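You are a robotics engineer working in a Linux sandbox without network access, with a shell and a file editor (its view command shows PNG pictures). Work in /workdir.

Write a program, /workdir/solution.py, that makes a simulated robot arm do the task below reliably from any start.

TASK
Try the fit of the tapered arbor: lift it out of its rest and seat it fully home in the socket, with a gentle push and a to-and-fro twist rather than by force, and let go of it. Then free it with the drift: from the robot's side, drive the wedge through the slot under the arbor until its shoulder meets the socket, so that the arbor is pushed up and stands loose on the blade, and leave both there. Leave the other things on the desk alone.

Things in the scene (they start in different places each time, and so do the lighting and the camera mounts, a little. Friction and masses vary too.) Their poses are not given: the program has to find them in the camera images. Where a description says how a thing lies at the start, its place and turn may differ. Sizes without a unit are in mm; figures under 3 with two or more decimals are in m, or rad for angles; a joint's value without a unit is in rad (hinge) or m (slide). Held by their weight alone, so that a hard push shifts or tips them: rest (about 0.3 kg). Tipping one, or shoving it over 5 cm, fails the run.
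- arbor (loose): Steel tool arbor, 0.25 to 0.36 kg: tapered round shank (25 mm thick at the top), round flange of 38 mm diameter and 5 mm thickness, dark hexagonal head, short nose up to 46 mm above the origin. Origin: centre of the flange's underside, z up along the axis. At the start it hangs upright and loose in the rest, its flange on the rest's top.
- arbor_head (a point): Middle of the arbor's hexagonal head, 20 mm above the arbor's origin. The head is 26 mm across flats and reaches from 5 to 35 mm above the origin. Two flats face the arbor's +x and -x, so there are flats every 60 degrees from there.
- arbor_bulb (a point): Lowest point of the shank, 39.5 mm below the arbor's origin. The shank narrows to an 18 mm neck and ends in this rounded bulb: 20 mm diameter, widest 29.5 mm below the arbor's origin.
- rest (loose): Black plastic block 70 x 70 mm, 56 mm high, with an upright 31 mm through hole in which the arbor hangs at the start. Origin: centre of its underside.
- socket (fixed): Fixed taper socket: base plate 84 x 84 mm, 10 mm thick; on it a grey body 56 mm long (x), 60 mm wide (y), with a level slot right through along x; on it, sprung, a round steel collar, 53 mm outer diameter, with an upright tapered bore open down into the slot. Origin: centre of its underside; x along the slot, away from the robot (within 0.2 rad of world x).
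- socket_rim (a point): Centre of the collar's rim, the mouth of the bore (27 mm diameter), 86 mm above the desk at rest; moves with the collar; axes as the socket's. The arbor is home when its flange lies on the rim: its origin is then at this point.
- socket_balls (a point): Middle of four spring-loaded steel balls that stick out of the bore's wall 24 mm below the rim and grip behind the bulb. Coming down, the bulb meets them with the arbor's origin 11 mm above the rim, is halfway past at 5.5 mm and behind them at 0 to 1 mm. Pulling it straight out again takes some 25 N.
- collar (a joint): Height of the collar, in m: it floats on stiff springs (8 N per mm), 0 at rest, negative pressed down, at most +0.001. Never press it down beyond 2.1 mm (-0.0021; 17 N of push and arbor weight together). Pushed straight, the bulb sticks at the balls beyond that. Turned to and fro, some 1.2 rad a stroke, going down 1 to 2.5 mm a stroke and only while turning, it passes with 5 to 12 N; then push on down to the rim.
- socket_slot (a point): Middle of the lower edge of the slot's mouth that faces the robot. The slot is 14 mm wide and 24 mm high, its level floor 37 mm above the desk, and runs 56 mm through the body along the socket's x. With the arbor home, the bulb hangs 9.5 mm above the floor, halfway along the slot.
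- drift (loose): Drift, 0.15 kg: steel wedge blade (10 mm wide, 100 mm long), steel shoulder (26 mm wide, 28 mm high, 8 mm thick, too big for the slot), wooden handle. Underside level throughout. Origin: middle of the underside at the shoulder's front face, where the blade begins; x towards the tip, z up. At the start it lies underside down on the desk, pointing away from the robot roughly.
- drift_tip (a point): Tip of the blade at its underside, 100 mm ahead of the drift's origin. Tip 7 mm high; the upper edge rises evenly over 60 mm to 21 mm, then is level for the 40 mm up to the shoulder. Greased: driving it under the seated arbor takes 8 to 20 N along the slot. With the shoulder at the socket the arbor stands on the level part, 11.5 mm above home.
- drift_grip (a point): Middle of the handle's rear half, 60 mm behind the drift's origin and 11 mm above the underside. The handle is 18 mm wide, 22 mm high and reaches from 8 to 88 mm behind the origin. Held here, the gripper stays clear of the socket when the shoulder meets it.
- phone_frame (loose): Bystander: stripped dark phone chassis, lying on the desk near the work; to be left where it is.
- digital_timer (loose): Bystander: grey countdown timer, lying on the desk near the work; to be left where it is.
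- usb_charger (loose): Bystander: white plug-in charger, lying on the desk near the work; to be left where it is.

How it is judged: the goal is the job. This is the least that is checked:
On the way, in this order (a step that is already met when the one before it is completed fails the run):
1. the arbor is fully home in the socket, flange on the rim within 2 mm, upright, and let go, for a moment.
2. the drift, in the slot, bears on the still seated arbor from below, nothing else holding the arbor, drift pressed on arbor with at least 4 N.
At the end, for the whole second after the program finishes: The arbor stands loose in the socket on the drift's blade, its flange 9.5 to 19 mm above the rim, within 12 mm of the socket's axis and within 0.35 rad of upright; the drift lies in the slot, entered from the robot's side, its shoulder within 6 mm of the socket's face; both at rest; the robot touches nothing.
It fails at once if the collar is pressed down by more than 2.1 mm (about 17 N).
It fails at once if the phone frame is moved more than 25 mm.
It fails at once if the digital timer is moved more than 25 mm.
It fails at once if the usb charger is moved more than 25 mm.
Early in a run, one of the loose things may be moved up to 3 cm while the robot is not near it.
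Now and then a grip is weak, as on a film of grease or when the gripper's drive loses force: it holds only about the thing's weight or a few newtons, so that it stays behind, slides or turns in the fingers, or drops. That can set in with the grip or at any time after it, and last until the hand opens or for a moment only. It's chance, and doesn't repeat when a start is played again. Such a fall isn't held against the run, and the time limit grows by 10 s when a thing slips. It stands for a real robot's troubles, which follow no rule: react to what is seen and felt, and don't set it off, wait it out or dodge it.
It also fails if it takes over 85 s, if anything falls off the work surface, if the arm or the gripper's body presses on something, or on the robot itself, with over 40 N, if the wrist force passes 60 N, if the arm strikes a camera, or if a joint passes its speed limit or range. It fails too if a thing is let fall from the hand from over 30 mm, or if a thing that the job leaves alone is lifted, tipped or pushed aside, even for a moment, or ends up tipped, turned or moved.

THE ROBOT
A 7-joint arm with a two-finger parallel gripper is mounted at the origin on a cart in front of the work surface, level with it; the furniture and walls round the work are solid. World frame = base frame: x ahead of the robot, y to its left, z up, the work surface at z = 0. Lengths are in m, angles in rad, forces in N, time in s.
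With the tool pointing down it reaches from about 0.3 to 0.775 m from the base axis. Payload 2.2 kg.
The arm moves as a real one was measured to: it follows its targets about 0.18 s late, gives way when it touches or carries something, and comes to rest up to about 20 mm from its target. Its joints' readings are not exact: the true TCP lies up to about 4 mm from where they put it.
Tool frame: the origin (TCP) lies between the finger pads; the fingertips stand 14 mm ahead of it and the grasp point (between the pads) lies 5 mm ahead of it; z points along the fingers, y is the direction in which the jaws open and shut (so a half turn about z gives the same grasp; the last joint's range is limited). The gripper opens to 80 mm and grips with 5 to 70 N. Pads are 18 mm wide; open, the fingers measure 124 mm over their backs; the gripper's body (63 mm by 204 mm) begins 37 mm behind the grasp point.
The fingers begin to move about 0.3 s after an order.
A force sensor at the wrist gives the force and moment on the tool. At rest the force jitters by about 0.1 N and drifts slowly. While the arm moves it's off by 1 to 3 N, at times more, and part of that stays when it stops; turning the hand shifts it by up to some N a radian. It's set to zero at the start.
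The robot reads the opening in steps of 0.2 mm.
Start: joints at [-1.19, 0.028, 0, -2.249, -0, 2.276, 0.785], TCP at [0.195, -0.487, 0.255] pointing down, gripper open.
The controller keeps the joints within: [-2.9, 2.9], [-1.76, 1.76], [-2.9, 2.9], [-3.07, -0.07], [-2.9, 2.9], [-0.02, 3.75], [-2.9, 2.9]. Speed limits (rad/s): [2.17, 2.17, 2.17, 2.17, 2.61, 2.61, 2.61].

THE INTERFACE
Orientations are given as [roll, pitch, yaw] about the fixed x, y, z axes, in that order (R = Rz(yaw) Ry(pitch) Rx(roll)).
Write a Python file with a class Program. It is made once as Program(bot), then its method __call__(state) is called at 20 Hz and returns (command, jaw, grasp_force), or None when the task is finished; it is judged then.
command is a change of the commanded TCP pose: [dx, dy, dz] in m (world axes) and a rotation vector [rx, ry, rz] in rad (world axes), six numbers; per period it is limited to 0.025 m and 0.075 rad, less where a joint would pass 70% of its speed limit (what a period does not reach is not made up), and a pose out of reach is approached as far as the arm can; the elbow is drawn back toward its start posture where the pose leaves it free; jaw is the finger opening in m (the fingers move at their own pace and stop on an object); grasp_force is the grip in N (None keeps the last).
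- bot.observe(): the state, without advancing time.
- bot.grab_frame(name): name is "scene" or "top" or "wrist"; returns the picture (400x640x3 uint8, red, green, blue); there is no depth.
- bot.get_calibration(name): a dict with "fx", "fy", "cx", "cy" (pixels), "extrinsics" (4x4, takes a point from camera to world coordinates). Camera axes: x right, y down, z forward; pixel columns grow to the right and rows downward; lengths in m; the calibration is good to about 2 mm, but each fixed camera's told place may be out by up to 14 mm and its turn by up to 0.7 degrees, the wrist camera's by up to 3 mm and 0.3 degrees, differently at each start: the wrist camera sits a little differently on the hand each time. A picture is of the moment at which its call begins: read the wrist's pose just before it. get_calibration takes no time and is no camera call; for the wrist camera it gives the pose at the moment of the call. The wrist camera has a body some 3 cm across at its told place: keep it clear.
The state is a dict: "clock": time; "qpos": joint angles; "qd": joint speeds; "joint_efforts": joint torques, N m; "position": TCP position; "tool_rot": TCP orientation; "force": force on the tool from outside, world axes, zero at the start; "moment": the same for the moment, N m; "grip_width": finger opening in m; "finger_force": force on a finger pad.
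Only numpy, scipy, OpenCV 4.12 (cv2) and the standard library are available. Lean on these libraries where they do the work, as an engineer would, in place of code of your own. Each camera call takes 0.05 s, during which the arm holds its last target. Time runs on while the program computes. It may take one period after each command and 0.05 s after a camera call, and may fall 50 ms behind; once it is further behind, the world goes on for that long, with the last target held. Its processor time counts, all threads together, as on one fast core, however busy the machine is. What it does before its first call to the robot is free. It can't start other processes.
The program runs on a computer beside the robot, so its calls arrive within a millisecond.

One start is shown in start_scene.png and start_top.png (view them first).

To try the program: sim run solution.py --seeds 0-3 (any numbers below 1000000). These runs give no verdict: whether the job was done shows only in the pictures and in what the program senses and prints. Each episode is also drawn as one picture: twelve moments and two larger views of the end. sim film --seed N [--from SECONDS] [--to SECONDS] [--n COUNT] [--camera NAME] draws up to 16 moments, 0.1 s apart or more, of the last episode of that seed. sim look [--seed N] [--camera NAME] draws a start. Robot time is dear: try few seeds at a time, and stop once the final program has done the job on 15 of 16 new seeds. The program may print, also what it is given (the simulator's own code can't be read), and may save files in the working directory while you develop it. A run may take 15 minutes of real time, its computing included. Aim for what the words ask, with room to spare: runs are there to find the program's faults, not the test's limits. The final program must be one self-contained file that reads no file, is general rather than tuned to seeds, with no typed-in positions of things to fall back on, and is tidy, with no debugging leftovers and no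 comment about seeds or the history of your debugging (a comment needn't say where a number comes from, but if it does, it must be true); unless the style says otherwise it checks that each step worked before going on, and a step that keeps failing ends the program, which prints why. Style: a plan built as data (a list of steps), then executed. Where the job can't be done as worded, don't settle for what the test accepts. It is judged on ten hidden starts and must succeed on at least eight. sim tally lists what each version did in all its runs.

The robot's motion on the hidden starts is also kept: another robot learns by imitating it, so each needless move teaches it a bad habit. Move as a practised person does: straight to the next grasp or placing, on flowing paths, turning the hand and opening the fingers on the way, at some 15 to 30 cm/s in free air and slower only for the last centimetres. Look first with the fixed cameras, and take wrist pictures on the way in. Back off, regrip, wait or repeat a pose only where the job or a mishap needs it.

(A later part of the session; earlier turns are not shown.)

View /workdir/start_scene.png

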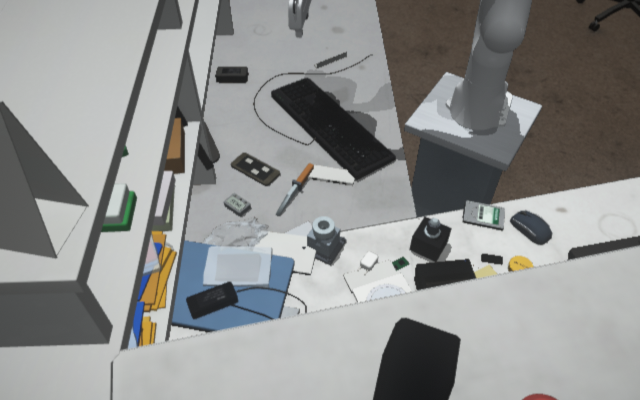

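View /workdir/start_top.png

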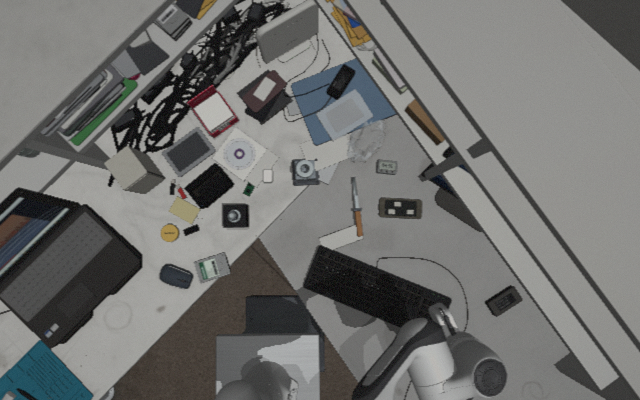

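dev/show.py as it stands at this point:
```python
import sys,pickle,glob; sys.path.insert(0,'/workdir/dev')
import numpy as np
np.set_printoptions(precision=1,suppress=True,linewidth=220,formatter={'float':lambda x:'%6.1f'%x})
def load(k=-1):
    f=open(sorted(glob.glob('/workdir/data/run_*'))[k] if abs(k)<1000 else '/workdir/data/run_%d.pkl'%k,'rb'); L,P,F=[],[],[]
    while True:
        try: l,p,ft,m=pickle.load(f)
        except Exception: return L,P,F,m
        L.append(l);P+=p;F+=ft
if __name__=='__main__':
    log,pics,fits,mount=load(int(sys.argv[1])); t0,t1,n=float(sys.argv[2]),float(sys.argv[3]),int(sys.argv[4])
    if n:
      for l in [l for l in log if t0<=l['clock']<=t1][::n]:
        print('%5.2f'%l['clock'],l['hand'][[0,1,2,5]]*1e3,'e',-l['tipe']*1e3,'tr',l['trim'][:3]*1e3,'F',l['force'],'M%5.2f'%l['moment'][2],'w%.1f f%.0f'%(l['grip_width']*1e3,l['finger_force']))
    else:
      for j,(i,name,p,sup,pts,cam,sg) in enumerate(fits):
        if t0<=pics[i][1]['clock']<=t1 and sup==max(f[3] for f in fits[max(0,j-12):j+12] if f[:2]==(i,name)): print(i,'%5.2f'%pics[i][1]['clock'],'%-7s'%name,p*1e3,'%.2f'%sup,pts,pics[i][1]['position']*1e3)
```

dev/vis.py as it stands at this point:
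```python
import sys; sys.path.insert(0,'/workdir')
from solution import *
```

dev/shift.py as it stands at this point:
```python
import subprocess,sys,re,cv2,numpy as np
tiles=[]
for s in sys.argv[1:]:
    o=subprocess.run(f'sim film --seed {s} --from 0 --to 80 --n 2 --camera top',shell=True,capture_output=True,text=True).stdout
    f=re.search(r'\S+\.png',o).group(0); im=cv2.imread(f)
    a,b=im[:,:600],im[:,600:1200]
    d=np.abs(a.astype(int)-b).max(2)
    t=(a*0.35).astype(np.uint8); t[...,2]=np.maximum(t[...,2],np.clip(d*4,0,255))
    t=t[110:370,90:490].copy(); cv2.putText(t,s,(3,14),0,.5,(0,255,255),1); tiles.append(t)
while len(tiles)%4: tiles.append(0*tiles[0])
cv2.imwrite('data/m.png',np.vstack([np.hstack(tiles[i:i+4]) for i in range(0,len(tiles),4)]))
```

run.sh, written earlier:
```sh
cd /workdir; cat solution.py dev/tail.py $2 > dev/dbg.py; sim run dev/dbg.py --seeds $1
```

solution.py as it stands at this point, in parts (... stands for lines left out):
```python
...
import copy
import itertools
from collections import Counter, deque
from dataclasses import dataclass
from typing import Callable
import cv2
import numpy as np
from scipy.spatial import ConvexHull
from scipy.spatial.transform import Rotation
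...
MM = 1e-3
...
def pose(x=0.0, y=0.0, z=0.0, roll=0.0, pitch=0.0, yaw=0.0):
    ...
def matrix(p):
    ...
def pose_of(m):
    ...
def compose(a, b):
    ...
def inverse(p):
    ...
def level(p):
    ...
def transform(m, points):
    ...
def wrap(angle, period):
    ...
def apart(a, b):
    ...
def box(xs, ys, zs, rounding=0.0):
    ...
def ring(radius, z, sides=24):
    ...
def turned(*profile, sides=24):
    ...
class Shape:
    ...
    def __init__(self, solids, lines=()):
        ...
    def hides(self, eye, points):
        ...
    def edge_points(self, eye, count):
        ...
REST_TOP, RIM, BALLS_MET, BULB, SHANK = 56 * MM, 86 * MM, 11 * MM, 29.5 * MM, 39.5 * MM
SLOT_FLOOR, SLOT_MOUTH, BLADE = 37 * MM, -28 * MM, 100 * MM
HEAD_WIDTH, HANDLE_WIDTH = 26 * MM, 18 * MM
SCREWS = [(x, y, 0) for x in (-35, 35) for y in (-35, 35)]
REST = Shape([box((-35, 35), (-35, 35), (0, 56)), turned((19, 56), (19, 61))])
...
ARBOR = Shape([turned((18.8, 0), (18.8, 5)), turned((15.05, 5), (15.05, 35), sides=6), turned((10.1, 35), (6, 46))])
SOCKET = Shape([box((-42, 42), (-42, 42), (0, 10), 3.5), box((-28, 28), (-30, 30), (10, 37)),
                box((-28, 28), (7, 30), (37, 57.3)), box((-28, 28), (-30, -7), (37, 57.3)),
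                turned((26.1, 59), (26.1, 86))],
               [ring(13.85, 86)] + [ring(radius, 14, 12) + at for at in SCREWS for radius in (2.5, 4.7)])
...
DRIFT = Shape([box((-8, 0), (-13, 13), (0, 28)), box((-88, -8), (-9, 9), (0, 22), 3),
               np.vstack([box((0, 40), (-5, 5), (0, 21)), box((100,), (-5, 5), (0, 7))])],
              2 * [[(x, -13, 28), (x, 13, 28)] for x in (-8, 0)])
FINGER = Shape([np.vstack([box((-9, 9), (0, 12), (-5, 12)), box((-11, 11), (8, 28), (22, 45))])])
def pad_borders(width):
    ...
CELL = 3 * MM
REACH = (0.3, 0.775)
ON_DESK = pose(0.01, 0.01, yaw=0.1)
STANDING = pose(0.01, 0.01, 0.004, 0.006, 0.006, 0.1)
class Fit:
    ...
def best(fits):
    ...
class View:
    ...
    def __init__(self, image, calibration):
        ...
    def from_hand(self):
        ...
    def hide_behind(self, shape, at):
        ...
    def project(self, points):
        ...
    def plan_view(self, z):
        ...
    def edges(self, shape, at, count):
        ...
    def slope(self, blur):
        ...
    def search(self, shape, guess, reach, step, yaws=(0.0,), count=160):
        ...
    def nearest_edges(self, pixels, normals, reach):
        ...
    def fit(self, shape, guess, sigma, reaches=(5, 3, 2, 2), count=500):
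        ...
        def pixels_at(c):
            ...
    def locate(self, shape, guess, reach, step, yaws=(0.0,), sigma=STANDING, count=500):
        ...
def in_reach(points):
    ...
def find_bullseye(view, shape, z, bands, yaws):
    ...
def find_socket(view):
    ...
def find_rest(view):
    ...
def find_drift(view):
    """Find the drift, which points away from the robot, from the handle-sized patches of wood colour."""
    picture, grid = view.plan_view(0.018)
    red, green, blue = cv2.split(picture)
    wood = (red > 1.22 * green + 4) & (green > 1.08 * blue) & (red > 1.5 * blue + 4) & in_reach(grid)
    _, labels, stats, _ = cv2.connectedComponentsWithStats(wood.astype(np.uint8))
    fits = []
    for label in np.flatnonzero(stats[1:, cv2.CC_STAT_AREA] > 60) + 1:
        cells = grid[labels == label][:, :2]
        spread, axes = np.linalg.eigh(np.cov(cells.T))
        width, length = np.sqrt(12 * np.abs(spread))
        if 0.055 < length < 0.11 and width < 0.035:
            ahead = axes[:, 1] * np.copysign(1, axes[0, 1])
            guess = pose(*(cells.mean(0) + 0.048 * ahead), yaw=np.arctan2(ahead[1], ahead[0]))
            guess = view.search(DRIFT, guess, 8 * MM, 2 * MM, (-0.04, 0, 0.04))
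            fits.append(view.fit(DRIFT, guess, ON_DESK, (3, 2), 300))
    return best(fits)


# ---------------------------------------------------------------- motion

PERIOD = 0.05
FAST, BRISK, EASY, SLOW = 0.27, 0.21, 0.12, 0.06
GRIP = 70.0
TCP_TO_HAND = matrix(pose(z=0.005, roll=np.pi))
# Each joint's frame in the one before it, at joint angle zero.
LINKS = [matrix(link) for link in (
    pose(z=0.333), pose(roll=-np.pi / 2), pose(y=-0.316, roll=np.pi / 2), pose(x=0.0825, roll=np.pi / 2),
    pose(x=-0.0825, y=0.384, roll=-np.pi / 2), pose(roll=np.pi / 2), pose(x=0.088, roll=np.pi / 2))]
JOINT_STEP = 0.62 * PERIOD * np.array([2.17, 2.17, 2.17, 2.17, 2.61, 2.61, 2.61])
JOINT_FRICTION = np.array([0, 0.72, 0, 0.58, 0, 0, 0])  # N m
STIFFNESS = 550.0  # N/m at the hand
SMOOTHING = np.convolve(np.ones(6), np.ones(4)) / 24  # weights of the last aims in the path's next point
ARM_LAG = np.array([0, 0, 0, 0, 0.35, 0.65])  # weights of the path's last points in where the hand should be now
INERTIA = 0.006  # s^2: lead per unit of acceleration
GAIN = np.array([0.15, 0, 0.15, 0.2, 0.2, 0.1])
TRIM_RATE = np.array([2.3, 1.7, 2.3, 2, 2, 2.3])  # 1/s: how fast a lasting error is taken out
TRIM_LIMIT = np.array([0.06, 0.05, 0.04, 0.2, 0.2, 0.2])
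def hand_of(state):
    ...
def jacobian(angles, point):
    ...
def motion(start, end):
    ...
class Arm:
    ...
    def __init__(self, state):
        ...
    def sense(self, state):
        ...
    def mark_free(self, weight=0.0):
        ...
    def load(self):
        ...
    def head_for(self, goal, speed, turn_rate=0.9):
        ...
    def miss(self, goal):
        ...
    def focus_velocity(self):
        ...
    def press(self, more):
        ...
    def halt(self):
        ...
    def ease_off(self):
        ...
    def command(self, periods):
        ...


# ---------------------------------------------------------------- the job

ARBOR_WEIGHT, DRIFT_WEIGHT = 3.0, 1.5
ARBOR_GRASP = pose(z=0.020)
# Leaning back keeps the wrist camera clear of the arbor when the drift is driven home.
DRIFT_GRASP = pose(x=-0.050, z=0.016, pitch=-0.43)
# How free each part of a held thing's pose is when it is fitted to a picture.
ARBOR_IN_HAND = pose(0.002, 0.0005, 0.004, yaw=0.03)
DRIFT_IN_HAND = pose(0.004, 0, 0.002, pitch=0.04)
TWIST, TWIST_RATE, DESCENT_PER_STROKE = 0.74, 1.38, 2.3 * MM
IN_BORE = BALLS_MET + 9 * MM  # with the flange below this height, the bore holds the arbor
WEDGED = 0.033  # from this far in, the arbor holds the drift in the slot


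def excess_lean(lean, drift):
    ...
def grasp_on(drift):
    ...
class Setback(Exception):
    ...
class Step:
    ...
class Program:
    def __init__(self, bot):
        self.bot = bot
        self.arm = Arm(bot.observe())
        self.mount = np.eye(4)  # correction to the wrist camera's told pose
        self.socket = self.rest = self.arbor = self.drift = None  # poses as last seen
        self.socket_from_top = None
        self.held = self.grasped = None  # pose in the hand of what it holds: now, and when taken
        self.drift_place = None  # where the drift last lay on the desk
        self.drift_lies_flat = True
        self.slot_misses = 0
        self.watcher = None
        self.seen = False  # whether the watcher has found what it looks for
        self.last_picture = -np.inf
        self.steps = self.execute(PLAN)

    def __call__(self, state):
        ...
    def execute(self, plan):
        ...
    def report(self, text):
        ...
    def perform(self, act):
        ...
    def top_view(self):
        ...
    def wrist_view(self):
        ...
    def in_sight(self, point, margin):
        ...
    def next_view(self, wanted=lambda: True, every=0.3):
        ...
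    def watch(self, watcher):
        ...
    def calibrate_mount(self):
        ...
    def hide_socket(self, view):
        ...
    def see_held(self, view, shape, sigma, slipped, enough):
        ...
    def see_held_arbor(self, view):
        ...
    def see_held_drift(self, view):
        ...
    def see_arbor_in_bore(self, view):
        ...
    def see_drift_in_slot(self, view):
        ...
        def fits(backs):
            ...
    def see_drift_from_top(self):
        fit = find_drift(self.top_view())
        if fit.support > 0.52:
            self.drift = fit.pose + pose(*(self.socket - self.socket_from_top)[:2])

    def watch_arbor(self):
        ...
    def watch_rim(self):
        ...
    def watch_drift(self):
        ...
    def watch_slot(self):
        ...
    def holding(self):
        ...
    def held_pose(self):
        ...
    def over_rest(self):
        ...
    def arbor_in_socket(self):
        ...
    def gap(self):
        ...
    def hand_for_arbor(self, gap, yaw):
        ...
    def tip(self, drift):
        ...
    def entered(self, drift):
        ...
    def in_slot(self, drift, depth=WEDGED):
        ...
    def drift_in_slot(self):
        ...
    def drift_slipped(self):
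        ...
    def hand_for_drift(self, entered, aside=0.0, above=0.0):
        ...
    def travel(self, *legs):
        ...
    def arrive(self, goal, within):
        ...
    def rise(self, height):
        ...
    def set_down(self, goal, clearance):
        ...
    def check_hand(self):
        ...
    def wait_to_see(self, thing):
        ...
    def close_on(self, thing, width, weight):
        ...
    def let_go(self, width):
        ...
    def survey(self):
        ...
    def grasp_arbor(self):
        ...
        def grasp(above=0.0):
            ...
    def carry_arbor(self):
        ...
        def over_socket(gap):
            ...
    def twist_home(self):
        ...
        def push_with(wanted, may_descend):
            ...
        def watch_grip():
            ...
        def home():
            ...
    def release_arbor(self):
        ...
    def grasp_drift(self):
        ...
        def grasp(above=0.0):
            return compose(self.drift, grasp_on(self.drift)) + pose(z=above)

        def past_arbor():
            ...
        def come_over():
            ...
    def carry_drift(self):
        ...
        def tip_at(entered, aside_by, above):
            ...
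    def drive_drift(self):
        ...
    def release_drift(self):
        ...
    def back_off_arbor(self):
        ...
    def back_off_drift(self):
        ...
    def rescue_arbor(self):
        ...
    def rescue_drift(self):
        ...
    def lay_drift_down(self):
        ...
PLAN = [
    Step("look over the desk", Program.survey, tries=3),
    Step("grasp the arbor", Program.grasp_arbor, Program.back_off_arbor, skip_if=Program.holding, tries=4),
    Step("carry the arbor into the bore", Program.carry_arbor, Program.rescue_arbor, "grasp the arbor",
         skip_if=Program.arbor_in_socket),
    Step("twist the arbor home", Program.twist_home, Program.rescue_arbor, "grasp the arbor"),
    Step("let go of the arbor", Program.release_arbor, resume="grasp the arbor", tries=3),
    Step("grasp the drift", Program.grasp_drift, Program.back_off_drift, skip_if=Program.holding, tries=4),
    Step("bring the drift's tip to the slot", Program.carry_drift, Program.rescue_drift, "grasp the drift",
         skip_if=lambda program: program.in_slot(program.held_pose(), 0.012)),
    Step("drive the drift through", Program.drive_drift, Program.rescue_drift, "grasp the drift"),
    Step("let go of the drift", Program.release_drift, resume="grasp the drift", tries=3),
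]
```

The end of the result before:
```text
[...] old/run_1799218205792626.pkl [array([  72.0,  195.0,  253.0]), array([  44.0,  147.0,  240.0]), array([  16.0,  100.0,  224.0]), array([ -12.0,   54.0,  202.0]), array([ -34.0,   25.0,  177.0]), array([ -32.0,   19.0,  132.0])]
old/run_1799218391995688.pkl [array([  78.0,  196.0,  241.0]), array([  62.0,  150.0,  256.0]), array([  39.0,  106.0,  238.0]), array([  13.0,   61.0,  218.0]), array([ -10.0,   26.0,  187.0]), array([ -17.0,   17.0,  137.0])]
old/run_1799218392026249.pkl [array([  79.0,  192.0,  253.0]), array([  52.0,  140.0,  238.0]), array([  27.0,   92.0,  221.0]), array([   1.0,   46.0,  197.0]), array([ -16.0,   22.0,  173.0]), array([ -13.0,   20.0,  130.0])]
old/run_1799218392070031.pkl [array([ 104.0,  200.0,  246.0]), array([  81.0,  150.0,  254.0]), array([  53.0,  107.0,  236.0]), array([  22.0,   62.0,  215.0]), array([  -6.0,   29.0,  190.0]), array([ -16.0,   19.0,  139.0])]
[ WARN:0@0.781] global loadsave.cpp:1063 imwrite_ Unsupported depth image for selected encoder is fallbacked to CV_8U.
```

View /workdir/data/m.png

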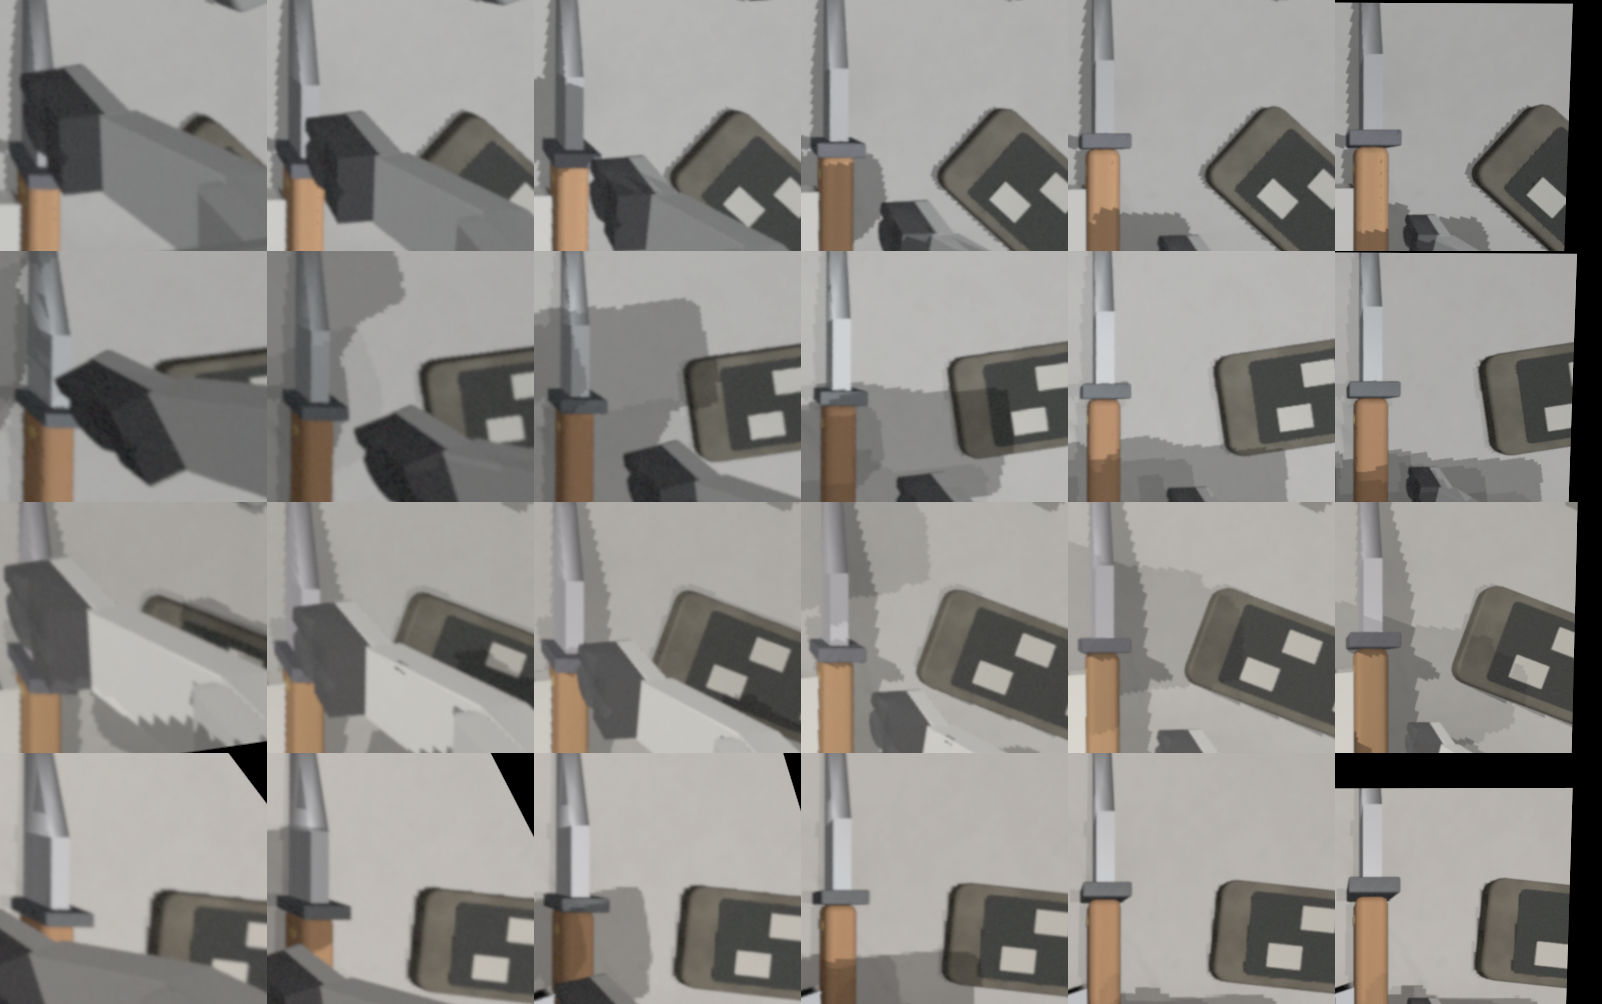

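```bash
cd /workdir && mv data/run_*.pkl old/ 2>/dev/null; cat > dev/stop.py <<'E'
PLAN[:] = PLAN[:6]
E
sh dev/run.sh 204 dev/stop.py | grep -v "printed\|drawn"; cat > dev/t17.py <<'E'
import sys; sys.path.insert(0,'/workdir/dev')
from show import *; from vis import *
log,pics,fits,m=load(int(sys.argv[1])); d={}
for f in fits:
    if f[1]=='DRIFT' and pics[f[0]][0]=='wrist':
        if f[2][0]<.2: held=f; break
        if f[0] not in d or f[3]>d[f[0]][3]: d[f[0]]=f
true=list(d.values())[-1][2]; t=pics[held[0]][1]['clock']
for l in log:
    if t-1.7<l['clock']<=t+.1: print('%.2f'%l['clock'],compose(inverse(true),l['hand'])[:3]*1e3,'exp',compose(inverse(true),l['exp'])[:3]*1e3,'F',l['force'],'M',np.array(l['moment'])*100,'w %.1f'%(l['grip_width']*1e3))
print(inverse(held[2])*1e3)
E
python3 dev/t17.py -1
```

```text
seed 204: ran (20.14 s, 0.09 s of it while the program computed)
  peaks (forces smoothed over 0.04 s; joint_speed as a share of its limit): {'wrist_N': 10.73, 'joint_speed': 0.49}
    /workdir/data/run_1799219422558577.pkl
      0.1 s  done: look over the desk
      4.5 s  done: grasp the arbor
      8.6 s  done: carry the arbor into the bore
     14.4 s  done: twist the arbor home
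     14.8 s  the flange is seen -0.5 mm above the rim
     14.8 s  done: let go of the arbor
     18.8 s  done: grasp the drift
1 run
17.19 [ -39.2   22.8   90.3] exp [ -38.1   21.4   89.5] F [   1.3   -0.2   -0.0] M [ -17.3   53.0   -1.7] w 40.0
17.24 [ -44.3   18.2   86.4] exp [ -43.0   15.2   85.4] F [   1.0   -0.5    0.6] M [ -17.7   59.3   -1.8] w 40.0
17.29 [ -48.6   14.4   82.6] exp [ -47.1    9.9   81.2] F [   1.0   -0.2    0.3] M [ -16.2   63.0   -1.2] w 40.0
17.34 [ -51.8   11.4   79.0] exp [ -49.3    7.0   78.4] F [   1.1   -0.9    0.4] M [ -15.2   61.7   -1.0] w 40.0
17.39 [ -53.8    8.8   75.3] exp [ -50.1    5.9   76.8] F [   0.8   -0.9    0.4] M [ -16.3   59.7   -1.2] w 40.0
17.49 [ -55.4    5.1   66.9] exp [ -53.3    1.5   67.4] F [   0.9   -1.0    0.5] M [ -15.3   58.8   -0.4] w 40.0
17.54 [ -55.6    3.9   62.5] exp [ -53.7    0.7   62.1] F [   0.2   -1.0    0.3] M [ -14.5   61.8   -0.5] w 40.0
17.59 [ -55.5    3.1   58.3] exp [ -53.6    0.4   56.6] F [   0.8   -1.0    0.4] M [ -14.4   60.7   -0.9] w 40.0
17.64 [ -55.1    2.5   54.2] exp [ -53.5    0.4   53.1] F [   0.7   -0.7    0.1] M [ -14.4   59.7   -0.7] w 40.0
17.69 [ -54.5    2.1   50.2] exp [ -53.4    0.4   51.2] F [   1.3   -0.1    0.4] M [ -11.8   59.6   -0.1] w 40.0
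17.79 [ -53.4    1.8   42.1] exp [ -52.8    0.4   41.3] F [   0.7   -0.3   -0.3] M [ -12.8   62.3   -0.4] w 40.0
17.84 [ -53.0    1.8   38.3] exp [ -52.5    0.4   37.2] F [   0.8   -0.4    0.1] M [ -13.7   62.3    1.4] w 40.0
17.89 [ -52.6    1.8   35.1] exp [ -52.3    0.4   33.7] F [   0.5   -0.3   -0.0] M [ -11.4   62.5    0.4] w 40.0
17.94 [ -52.1    1.8   32.2] exp [ -52.2    0.4   31.6] F [   0.7    0.0   -0.0] M [ -11.0   58.6    1.1] w 40.0
17.99 [ -51.7    1.7   29.5] exp [ -52.1    0.4   30.6] F [   0.8   -0.1    0.4] M [ -13.1   59.3   -0.2] w 40.0
18.09 [ -51.0    1.6   24.5] exp [ -51.7    0.3   25.4] F [   0.4   -0.3   -0.2] M [ -13.3   62.9    0.4] w 40.0
18.14 [ -50.7    1.5   22.3] exp [ -51.5    0.3   23.1] F [   0.7   -0.6   -0.5] M [ -13.5   63.1   -0.3] w 40.0
18.19 [ -50.3    1.3   21.0] exp [ -51.2    0.2   21.1] F [  -2.8    1.4    6.5] M [  29.3   72.8   18.9] w 40.0
18.24 [ -50.1    1.2   21.0] exp [ -51.1    0.2   19.9] F [  -1.5    0.9    4.0] M [  15.1   69.6   12.4] w 40.0
18.29 [ -49.9    1.1   21.2] exp [ -51.0    0.2   19.4] F [  -0.9    0.6    3.2] M [  12.3   67.7   11.0] w 40.0
18.34 [ -49.8    1.1   21.2] exp [ -50.8    0.2   18.1] F [  -1.0    0.8    3.7] M [  12.1   69.0   11.6] w 40.0
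18.39 [ -49.8    1.0   21.1] exp [ -50.6    0.1   17.2] F [  -1.6    1.0    4.6] M [  22.3   70.2   15.1] w 40.0
18.44 [ -49.8    1.0   20.9] exp [ -50.4    0.1   16.6] F [  -2.1    1.6    5.4] M [  27.9   72.1   18.7] w 40.0
18.49 [ -49.7    0.9   20.8] exp [ -50.3    0.1   16.3] F [  -2.2    1.8    6.0] M [  34.4   71.1   21.1] w 40.0
18.54 [ -49.8    0.3   20.8] exp [ -50.2    0.0   16.2] F [  -0.2   -0.9    4.0] M [ -20.2   47.6   -3.3] w 37.9
18.59 [ -49.9   -1.3   20.9] exp [ -50.1    0.0   16.1] F [   0.3   -1.7    3.9] M [ -42.5   38.6  -14.2] w 33.8
18.64 [ -49.8   -3.3   20.8] exp [ -50.0    0.0   16.0] F [   0.8   -2.3    4.1] M [ -57.5   27.3  -19.1] w 29.3
18.69 [ -49.7   -5.2   20.7] exp [ -50.0    0.0   16.0] F [   0.5   -2.1    5.5] M [ -45.9   15.5  -15.0] w 24.3
18.74 [ -49.6   -6.8   20.7] exp [ -50.0    0.0   16.0] F [  -1.7    0.9   11.8] M [  44.8    0.9   29.2] w 19.3
18.79 [ -49.1   -6.5   20.7] exp [ -50.0    0.0   16.0] F [  -0.8   -0.7    4.6] M [ -13.8   67.7   -4.1] w 17.5
[ -50.5   -0.0   20.0    8.1 -439.0  -19.2]
```

```bash
cd /workdir && cat > dev/t18.py <<'E'
import sys; sys.path.insert(0,'/workdir/dev')
from show import *; from vis import *
def ld(f):
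    fh=open(f,'rb'); L,P,F=[],[],[]
    while True:
        try: l,p,ft,m=pickle.load(fh)
        except Exception: return L,P,F,m
        L.append(l);P+=p;F+=ft
tiles=[];keep=[]
for fn in sorted(glob.glob('old/run_*'))[1:]+sorted(glob.glob('data/run_*')):
    log,pics,fits,m=ld(fn); tops=[p for p in pics if p[0]=='top']
    if len(tops)<2: continue
    v0=View(tops[0][3],tops[0][2]); v=View(tops[1][3],tops[1][2]); f0=find_drift(v0); f=find_drift(v)
    keep.append((tops[1][3],tops[1][2]))
    print((f0.pose[[0,1,5]]*1e3).round(),((f.pose-f0.pose)[[0,1,5]]*1e3).round(),'%.2f'%f.support)
    g=np.stack(np.meshgrid(np.arange(.04,-.13,-.001),np.arange(.10,-.10,-.001),[.008],indexing='ij'),-1)[:,:,0]
    t=cv2.remap(v.image,v.project(transform(matrix(f.pose),g)).astype(np.float32),None,1)[...,::-1].astype(np.uint8).copy()
    for s in (-1,1): cv2.rectangle(t,(100+s*9,40+40),(100+s*31,40+58),(0,255,0),1)
    tiles.append(t)
pickle.dump(keep,open('data/tops.pkl','wb'))
while len(tiles)%7: tiles.append(0*tiles[0])
cv2.imwrite('data/m.png',np.vstack([np.hstack(tiles[i:i+7]) for i in range(0,len(tiles),7)]))
p=[p for p in pics if p[0]=='wrist'][-1]
print('cam in hand',transform(np.linalg.inv(matrix(hand_of(p[1]))),np.array(p[2]['extrinsics'])[:3,3])*1e3)
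E
python3 dev/t18.py
```

View /workdir/data/m.png

```text
[ 559.0 -227.0  -60.0] [  23.0  -10.0    1.0] 0.71
[ 522.0 -261.0  303.0] [  15.0   11.0   21.0] 0.53
[ 530.0 -313.0  289.0] [  21.0   -8.0   -2.0] 0.81
[ 494.0 -346.0 -315.0] [ -26.0   12.0   -0.0] 0.78
[ 555.0 -279.0   94.0] [  10.0  -10.0   -6.0] 0.69
[ 506.0 -366.0  -32.0] [  51.0   54.0 -129.0] 0.80
[ 515.0 -371.0   93.0] [  24.0   -3.0   -3.0] 0.76
[ 529.0 -291.0    9.0] [  14.0    3.0    1.0] 0.83
[ 506.0 -366.0  -32.0] [ -12.0   -7.0   -5.0] 0.82
[ 515.0 -371.0   93.0] [  24.0   -3.0   -5.0] 0.76
[ 569.0 -259.0  171.0] [   6.0  -20.0   -1.0] 0.69
[ 520.0 -227.0  -16.0] [  -1.0   25.0  -15.0] 0.55
[ 529.0 -291.0  274.0] [  -6.0  -27.0    1.0] 0.80
[ 566.0 -271.0  158.0] [  21.0   -5.0   -3.0] 0.72
[ 564.0 -261.0  511.0] [  27.0   20.0   -1.0] 0.61
[ 516.0 -244.0  404.0] [  18.0  -31.0  -80.0] 0.76
[ 550.0 -289.0 -132.0] [  17.0  -11.0  -14.0] 0.79
[ 522.0 -312.0   79.0] [  -1.0  -24.0   -3.0] 0.62
[ 497.0 -271.0  224.0] [  21.0  -18.0   43.0] 0.60
[ 529.0 -291.0    9.0] [  14.0    3.0    1.0] 0.83
[ 514.0 -272.0 -184.0] [  20.0   11.0   -0.0] 0.76
[ 524.0 -300.0 -145.0] [ -10.0  -27.0   -2.0] 0.81
[ 530.0 -287.0 -129.0] [  15.0  -13.0   15.0] 0.60
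[ 564.0 -305.0  198.0] [   6.0  -23.0    1.0] 0.75
cam in hand [  77.5   19.0   83.6]
```

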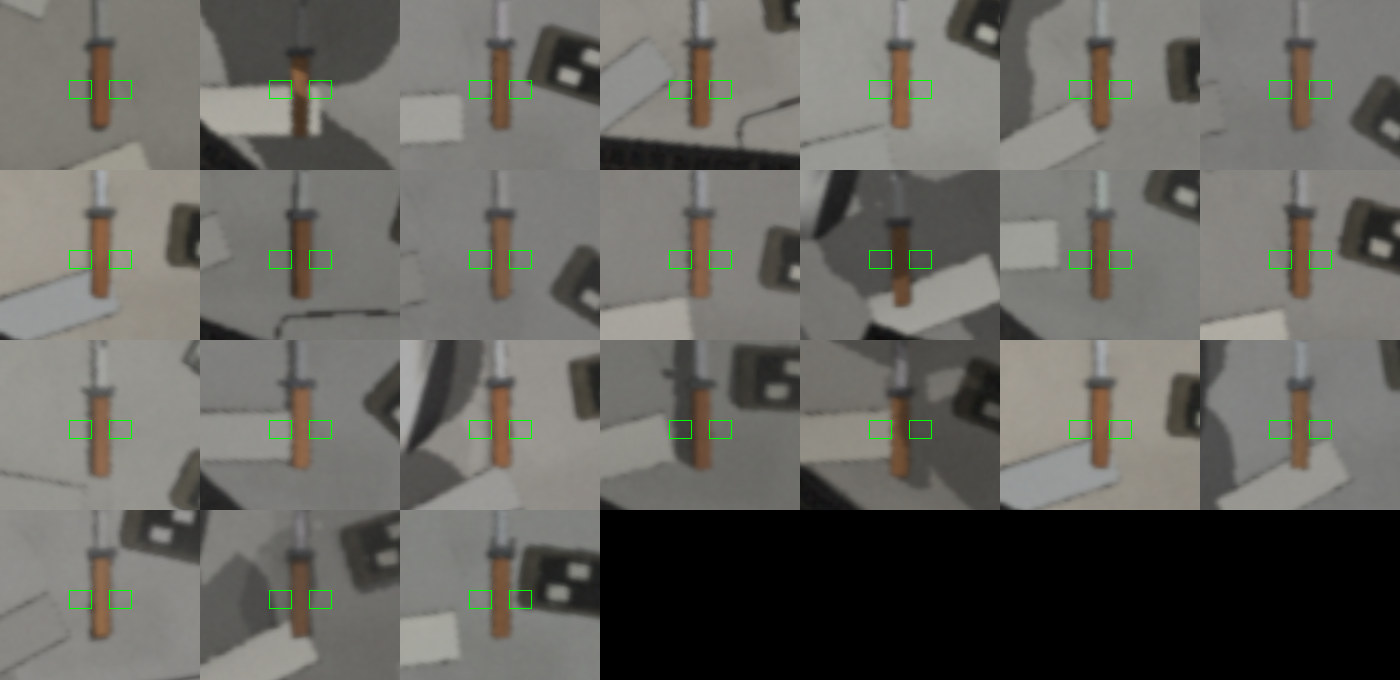

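```bash
cd /workdir && cat > dev/t19.py <<'E'
import sys; sys.path.insert(0,'/workdir/dev')
from show import *; from vis import *
tops=pickle.load(open('data/tops.pkl','rb'))
d=pickle.load(open(sorted(glob.glob('/workdir/data/start_*'))[0],'rb'))
tops+=[(cv2.imread('/workdir/data/t/%d.png'%i)[:,:,::-1],d['top_cal']) for i in range(40)]
tiles=[]
for im,c in tops:
    v=View(im,c); f=find_drift(v)
    g=np.stack(np.meshgrid(np.arange(.06,-.11,-.002),np.arange(.06,-.14,-.002),[.008],indexing='ij'),-1)[:,:,0]
    p=cv2.remap(v.image,v.project(transform(matrix(f.pose),g)).astype(np.float32),None,1)
    r,gr,b=cv2.split(p/np.percentile(p,75,axis=(0,1)).astype(np.float32))
    dark=gr<.62; olive=dark&(b<.9*gr)&(r<1.15*gr); black=gr<.3
    t=p[...,::-1].astype(np.uint8).copy(); t2=t.copy(); t2[dark]=(255,0,0); t2[black]=(0,0,255); t2[olive]=(0,255,255)
    tiles.append(np.hstack([t,t2]))
while len(tiles)%8: tiles.append(0*tiles[0])
cv2.imwrite('data/m.png',np.vstack([np.hstack(tiles[i:i+8]) for i in range(0,len(tiles),8)]))
E
python3 dev/t19.py
```

View /workdir/data/m.png

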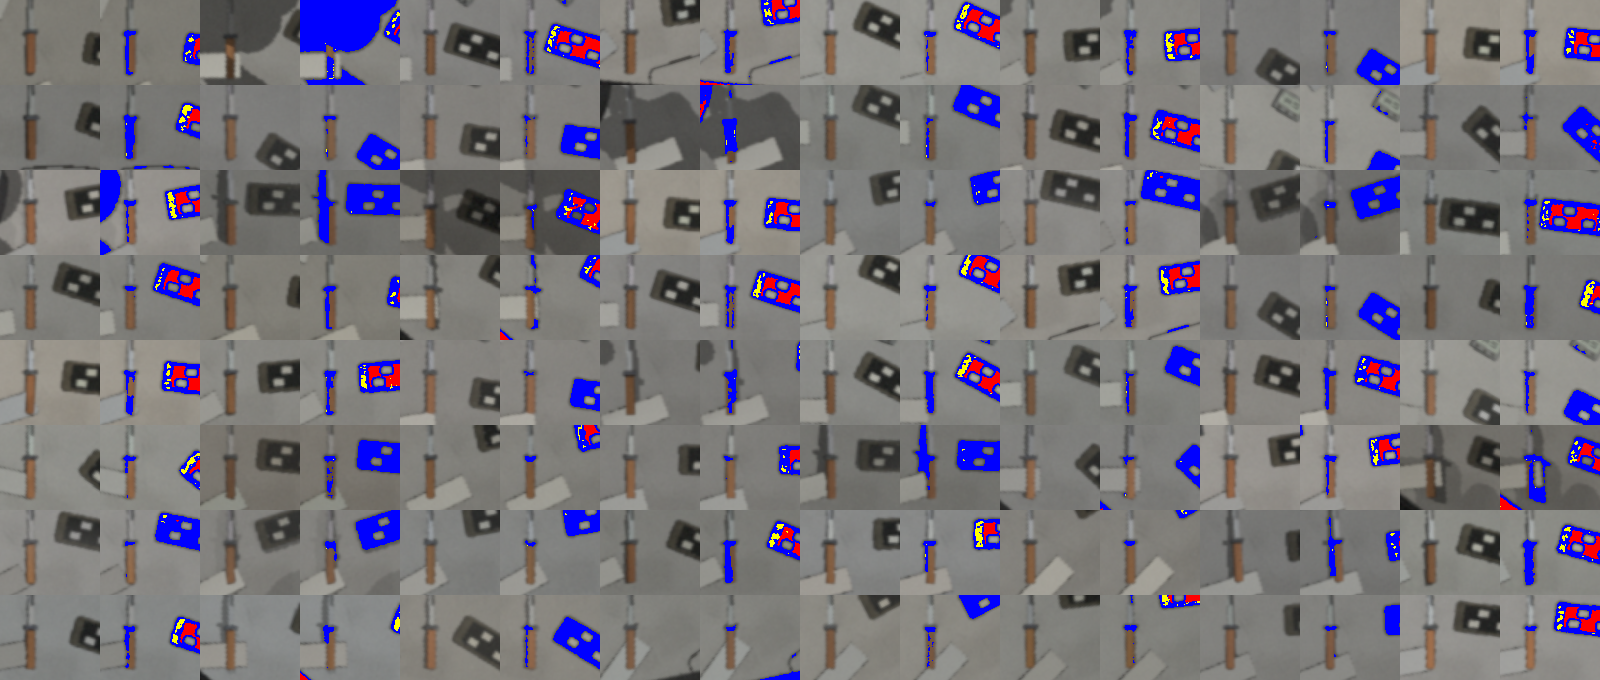

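```bash
cd /workdir && python3 - <<'E'
s=open('solution.py').read()
def rep(a,b,n=1):
    global s
    assert s.count(a)==n,(a,s.count(a)); s=s.replace(a,b)
rep('''    return best(fits)


# ---------------------------------------------------------------- motion
''','''    return best(fits)


def dark_beside(view, place):
    """Whether something dark, and broader than the drift's shadow, lies where fingers would straddle that pose."""
    picture, grid = view.plan_view(0.008)
    along, aside, _ = cv2.split(np.abs(transform(np.linalg.inv(matrix(level(place))), grid)))
    green = picture[..., 1]
    dark = (green < 0.66 * np.percentile(green[np.hypot(along, aside) < 0.1], 75)) & (aside > 0.014)
    broad = cv2.morphologyEx(dark.astype(np.uint8), cv2.MORPH_OPEN, np.ones((5, 5), np.uint8))
    return broad[(along < 0.018) & (aside < 0.042)].any()


# ---------------------------------------------------------------- motion
''')
rep('''DRIFT_GRASP = pose(x=-0.050, z=0.016, pitch=-0.43)
''','''DRIFT_GRASP = pose(x=-0.050, z=0.016, pitch=-0.43)
OVER_PHONE = 8 * MM  # this much higher on the handle, the fingertips stay above the phone frame
''')
rep('''        self.drift_lies_flat = True
''','''        self.drift_lies_flat = True
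        self.drift_crowded = True  # until the desk beside its handle is seen to be free
''')
rep('''        fit = find_drift(self.top_view())
        if fit.support > 0.52:
''','''        view = self.top_view()
        fit = find_drift(view)
        if fit.support > 0.52:
            self.drift_crowded = dark_beside(view, compose(fit.pose, grasp_on(fit.pose)))
''')
rep('''            return compose(self.drift, grasp_on(self.drift)) + pose(z=above)
''','''            crowded = self.drift_crowded and not self.drift_in_slot()
            return compose(self.drift, grasp_on(self.drift)) + pose(z=above + crowded * OVER_PHONE)
''')
open('solution.py','w').write(s)
E
cat > dev/t20.py <<'E'
import sys,time; sys.path.insert(0,'/workdir/dev')
from show import *; from vis import *
tops=pickle.load(open('data/tops.pkl','rb'))
d=pickle.load(open(sorted(glob.glob('/workdir/data/start_*'))[0],'rb'))
tops+=[(cv2.imread('/workdir/data/t/%d.png'%i)[:,:,::-1],d['top_cal']) for i in range(40)]
tiles=[]
for im,c in tops:
    v=View(im,c); f=find_drift(v); t0=time.process_time(); at=compose(f.pose,grasp_on(f.pose)); r=dark_beside(v,at); dt=time.process_time()-t0
    # how far to the right would the grasp have to be for the alarm
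    k=next((k for k in range(0,80,2) if dark_beside(v,compose(level(at),pose(y=-k*MM)))),-1)
    g=np.stack(np.meshgrid(np.arange(.02,-.10,-.001),np.arange(.07,-.13,-.001),[.008],indexing='ij'),-1)[:,:,0]
    t=cv2.remap(v.image,v.project(transform(matrix(f.pose),g)).astype(np.float32),None,1)[...,::-1].astype(np.uint8).copy()
    x=int(20-grasp_on(f.pose)[0]*1e3)
    for s in (-1,1): cv2.rectangle(t,(70+s*9,x-9),(70+s*32,x+9),(0,0,255) if r else (0,255,0),1)
    if k>0: cv2.rectangle(t,(70+k+20,x-9),(70+k+32,x+9),(0,255,255),1)
    tiles.append(t)
print(dt)
while len(tiles)%8: tiles.append(0*tiles[0])
cv2.imwrite('data/m.png',np.vstack([np.hstack(tiles[i:i+8]) for i in range(0,len(tiles),8)]))
E
python3 dev/t20.py
```

View /workdir/data/m.png

```text
0.005249539999999442
```

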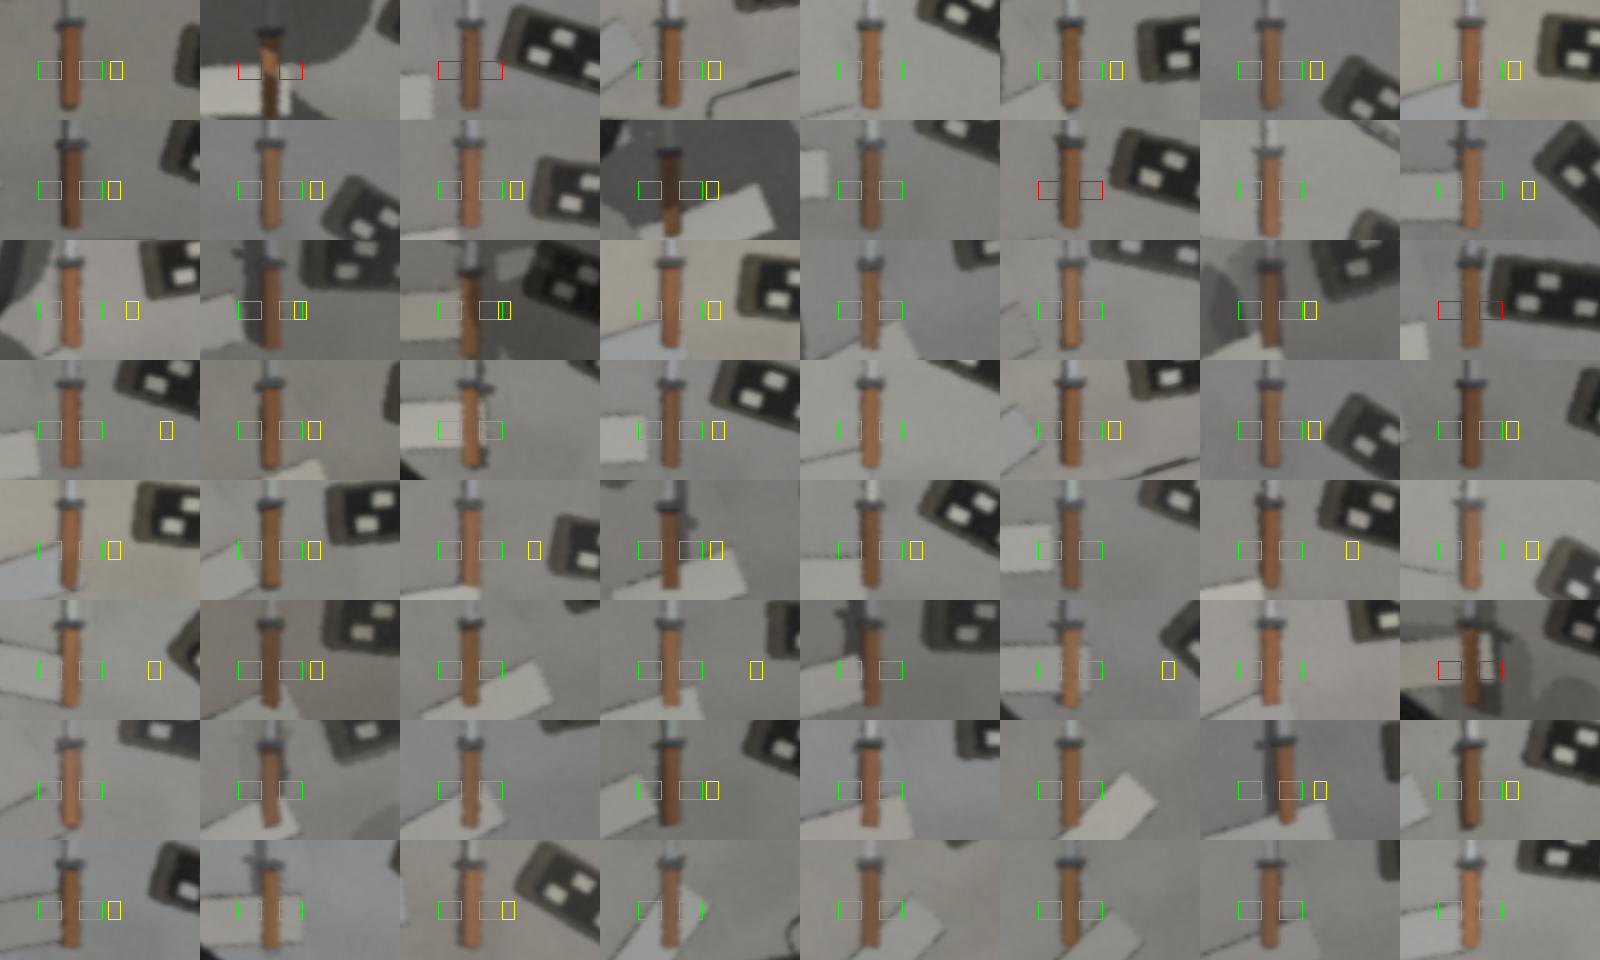

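```bash
cd /workdir && mv data/run_*.pkl old/; sh dev/run.sh 204,207 | grep -v "done: \(look\|grasp the arbor\|carry\|let go of the arbor\)\|printed\|drawn"; python3 dev/t17.py -2 | tail -22; python3 dev/t17.py -1 | tail -22; python3 dev/shift.py 204 207; sim tally | tail -3
```

```text
seed 204: ran (28.03 s, 0.08 s of it while the program computed)
  peaks (forces smoothed over 0.04 s; joint_speed as a share of its limit): {'wrist_N': 19.97, 'joint_speed': 0.49}
    /workdir/data/run_1799219619994243.pkl
     14.5 s  done: twist the arbor home
     14.9 s  the flange is seen -0.6 mm above the rim
     18.8 s  done: grasp the drift
     22.2 s  done: bring the drift's tip to the slot
     25.5 s  done: drive the drift through
     26.7 s  the shoulder is seen 0.0 mm from the socket
     26.7 s  done: let go of the drift
seed 207: ran (28.02 s, 0.07 s of it while the program computed)
  peaks (forces smoothed over 0.04 s; joint_speed as a share of its limit): {'wrist_N': 18.23, 'joint_speed': 0.49}
    /workdir/data/run_1799219619984939.pkl
     15.1 s  done: twist the arbor home
     15.6 s  the flange is seen -0.8 mm above the rim
     19.3 s  done: grasp the drift
     22.0 s  done: bring the drift's tip to the slot
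     25.5 s  done: drive the drift through
     26.7 s  the shoulder is seen 0.0 mm from the socket
     26.7 s  done: let go of the drift
2 run
18.32 [ -52.9    2.9   49.9] exp [ -52.2    0.6   48.1] F [  -2.0    1.3   -0.6] M [   0.2   69.4    2.2] w 40.0
18.38 [ -52.2    3.1   46.2] exp [ -51.9    0.6   44.0] F [  -2.2    1.7   -0.8] M [   1.8   69.4    2.9] w 40.0
18.43 [ -51.6    3.2   43.0] exp [ -51.7    0.5   40.6] F [  -1.7    1.7   -0.8] M [   2.4   69.7    2.2] w 40.0
18.48 [ -51.2    3.1   40.1] exp [ -51.6    0.5   38.5] F [  -2.0    2.1    0.3] M [   2.1   69.0    1.8] w 40.0
18.52 [ -51.0    2.8   37.3] exp [ -51.5    0.5   37.5] F [  -2.3    1.6   -0.4] M [   0.0   70.2    1.2] w 40.0
18.62 [ -50.4    2.4   32.1] exp [ -51.1    0.3   32.3] F [  -2.4    1.6   -0.5] M [   0.6   70.8    2.1] w 40.0
18.68 [ -50.1    2.3   29.9] exp [ -50.9    0.3   30.0] F [  -1.9    1.7   -0.2] M [   1.9   71.9    1.7] w 40.0
18.73 [ -49.8    2.1   28.1] exp [ -50.7    0.2   28.0] F [  -1.9    1.7   -0.5] M [   1.7   70.0    1.1] w 40.0
18.77 [ -49.4    2.0   26.6] exp [ -50.6    0.1   26.8] F [  -2.0    1.8    0.0] M [   1.0   70.6    1.7] w 40.0
18.82 [ -49.0    1.8   25.5] exp [ -50.5    0.1   26.3] F [  -1.9    1.4   -0.3] M [  -0.4   70.0    2.7] w 40.0
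18.88 [ -48.8    1.6   24.6] exp [ -50.3    0.1   25.1] F [  -2.0    1.4   -0.1] M [   0.3   70.4    3.0] w 40.0
18.93 [ -48.6    1.4   24.0] exp [ -50.2    0.0   24.3] F [  -2.2    1.4   -0.1] M [   0.9   70.1    1.2] w 40.0
18.98 [ -48.6    1.2   23.6] exp [ -50.1   -0.0   23.9] F [  -2.2    1.6    0.0] M [   2.3   70.6    3.0] w 40.0
19.02 [ -48.8    0.9   23.5] exp [ -50.1   -0.0   23.8] F [  -2.2    1.9   -0.2] M [   4.0   72.0    3.0] w 40.0
19.07 [ -49.0    0.5   23.6] exp [ -50.0   -0.0   23.8] F [  -2.1    1.6   -0.2] M [   1.0   67.8    1.7] w 37.9
19.12 [ -49.2    0.1   23.7] exp [ -50.0   -0.0   23.9] F [  -2.4    1.5   -0.3] M [   0.2   70.5    1.9] w 33.8
19.18 [ -49.4   -0.4   23.8] exp [ -50.0   -0.0   23.9] F [  -2.4    1.4   -0.3] M [   1.6   71.7    2.1] w 29.1
19.23 [ -49.6   -0.7   24.0] exp [ -50.0   -0.0   24.0] F [  -2.1    1.4   -0.3] M [   1.1   71.1    2.0] w 24.3
19.27 [ -49.7   -1.1   24.2] exp [ -50.0    0.0   24.0] F [  -2.3    2.3   -0.8] M [  17.8   79.4    8.5] w 19.3
19.32 [ -49.7   -1.3   24.3] exp [ -50.0    0.0   24.0] F [  -1.7    1.4   -1.5] M [  -3.0   77.6    0.2] w 17.3
19.43 [ -49.9   -1.7   24.4] exp [ -50.0    0.0   24.0] F [  -2.2    1.6   -1.8] M [  -0.3   83.2    2.9] w 17.3
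[ -49.8    0.1   24.6    0.3 -435.0   -0.8]
17.78 [ -54.6    2.2   53.6] exp [ -53.3    0.3   54.1] F [   0.7   -0.4    0.2] M [ -12.2   59.8   -0.3] w 40.0
17.88 [ -53.4    1.8   45.8] exp [ -52.7    0.3   45.3] F [   0.5    0.1    0.2] M [ -13.0   61.3   -0.2] w 40.0
17.93 [ -53.0    1.8   42.3] exp [ -52.4    0.4   41.7] F [   0.6    0.1    0.0] M [ -12.2   60.4    0.5] w 40.0
17.98 [ -52.6    1.7   39.2] exp [ -52.2    0.4   38.7] F [   0.4   -0.3    0.1] M [ -12.0   60.0   -0.0] w 40.0
18.03 [ -52.1    1.6   36.6] exp [ -52.1    0.4   36.8] F [   1.1   -0.3    0.4] M [ -13.6   60.2    0.7] w 40.0
18.08 [ -51.7    1.5   34.2] exp [ -52.0    0.3   35.9] F [   0.4   -0.4    0.1] M [ -14.0   62.0   -0.1] w 40.0
18.18 [ -50.9    1.4   29.9] exp [ -51.6    0.3   31.1] F [   0.5   -0.8   -0.4] M [ -12.1   61.9    0.3] w 40.0
18.23 [ -50.6    1.3   28.1] exp [ -51.3    0.3   29.1] F [   0.6   -0.4   -0.1] M [ -12.8   61.9    0.1] w 40.0
18.28 [ -50.3    1.2   26.8] exp [ -51.1    0.2   27.4] F [   0.8   -0.8    0.2] M [ -12.6   61.1   -0.0] w 40.0
18.33 [ -50.1    1.0   25.8] exp [ -50.9    0.2   26.5] F [   0.9   -0.7    0.4] M [ -11.7   60.9   -0.2] w 40.0
18.38 [ -49.8    0.9   25.1] exp [ -50.9    0.2   26.1] F [   1.0   -0.5    0.1] M [ -12.7   61.0    0.1] w 40.0
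18.43 [ -49.6    0.7   24.6] exp [ -50.6    0.1   25.3] F [   0.6   -0.7    0.4] M [ -12.3   61.8   -0.6] w 40.0
18.48 [ -49.5    0.5   24.2] exp [ -50.5    0.1   24.7] F [   0.9   -0.4    0.2] M [ -12.3   60.8   -0.5] w 40.0
18.53 [ -49.4    0.3   23.9] exp [ -50.3    0.1   24.4] F [   0.9   -0.7   -0.0] M [ -13.0   60.9    0.3] w 40.0
18.58 [ -49.5    0.1   23.8] exp [ -50.2    0.1   24.3] F [   0.8   -0.3    0.0] M [ -12.6   62.1    0.8] w 37.9
18.63 [ -49.5   -0.1   23.8] exp [ -50.2    0.0   24.2] F [   0.8   -0.3   -0.1] M [ -12.3   60.9    0.1] w 33.8
18.68 [ -49.5   -0.3   24.0] exp [ -50.1    0.0   24.1] F [   0.8   -0.4    0.1] M [ -12.5   61.0    0.5] w 29.1
18.73 [ -49.5   -0.6   24.3] exp [ -50.0    0.0   24.1] F [   1.0   -0.6    0.2] M [ -12.2   60.7    0.8] w 24.3
18.78 [ -49.4   -0.9   24.6] exp [ -50.0    0.0   24.0] F [   0.7    0.3   -0.2] M [   3.4   69.1    8.3] w 19.3
18.83 [ -49.4   -1.1   24.8] exp [ -50.0    0.0   24.0] F [   1.1   -0.5   -1.2] M [ -16.6   71.7   -0.1] w 17.3
18.93 [ -49.6   -1.5   24.8] exp [ -50.0    0.0   24.0] F [   1.1   -0.5   -1.3] M [ -15.2   72.1    0.5] w 17.3
[ -49.7    0.2   23.6    1.6 -436.2   -3.8]
version 21, dev/dbg.py: 1 runs, on seeds 204; peak wrist force 11 N, highest fall 0 mm, largest shift of a thing to be left alone 2 mm
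version 22, dev/dbg.py: 2 runs, on seeds 204,207; peak wrist force 20 N, highest fall 0 mm, largest shift of a thing to be left alone 0 mm
The program as it stands hasn't run.
```

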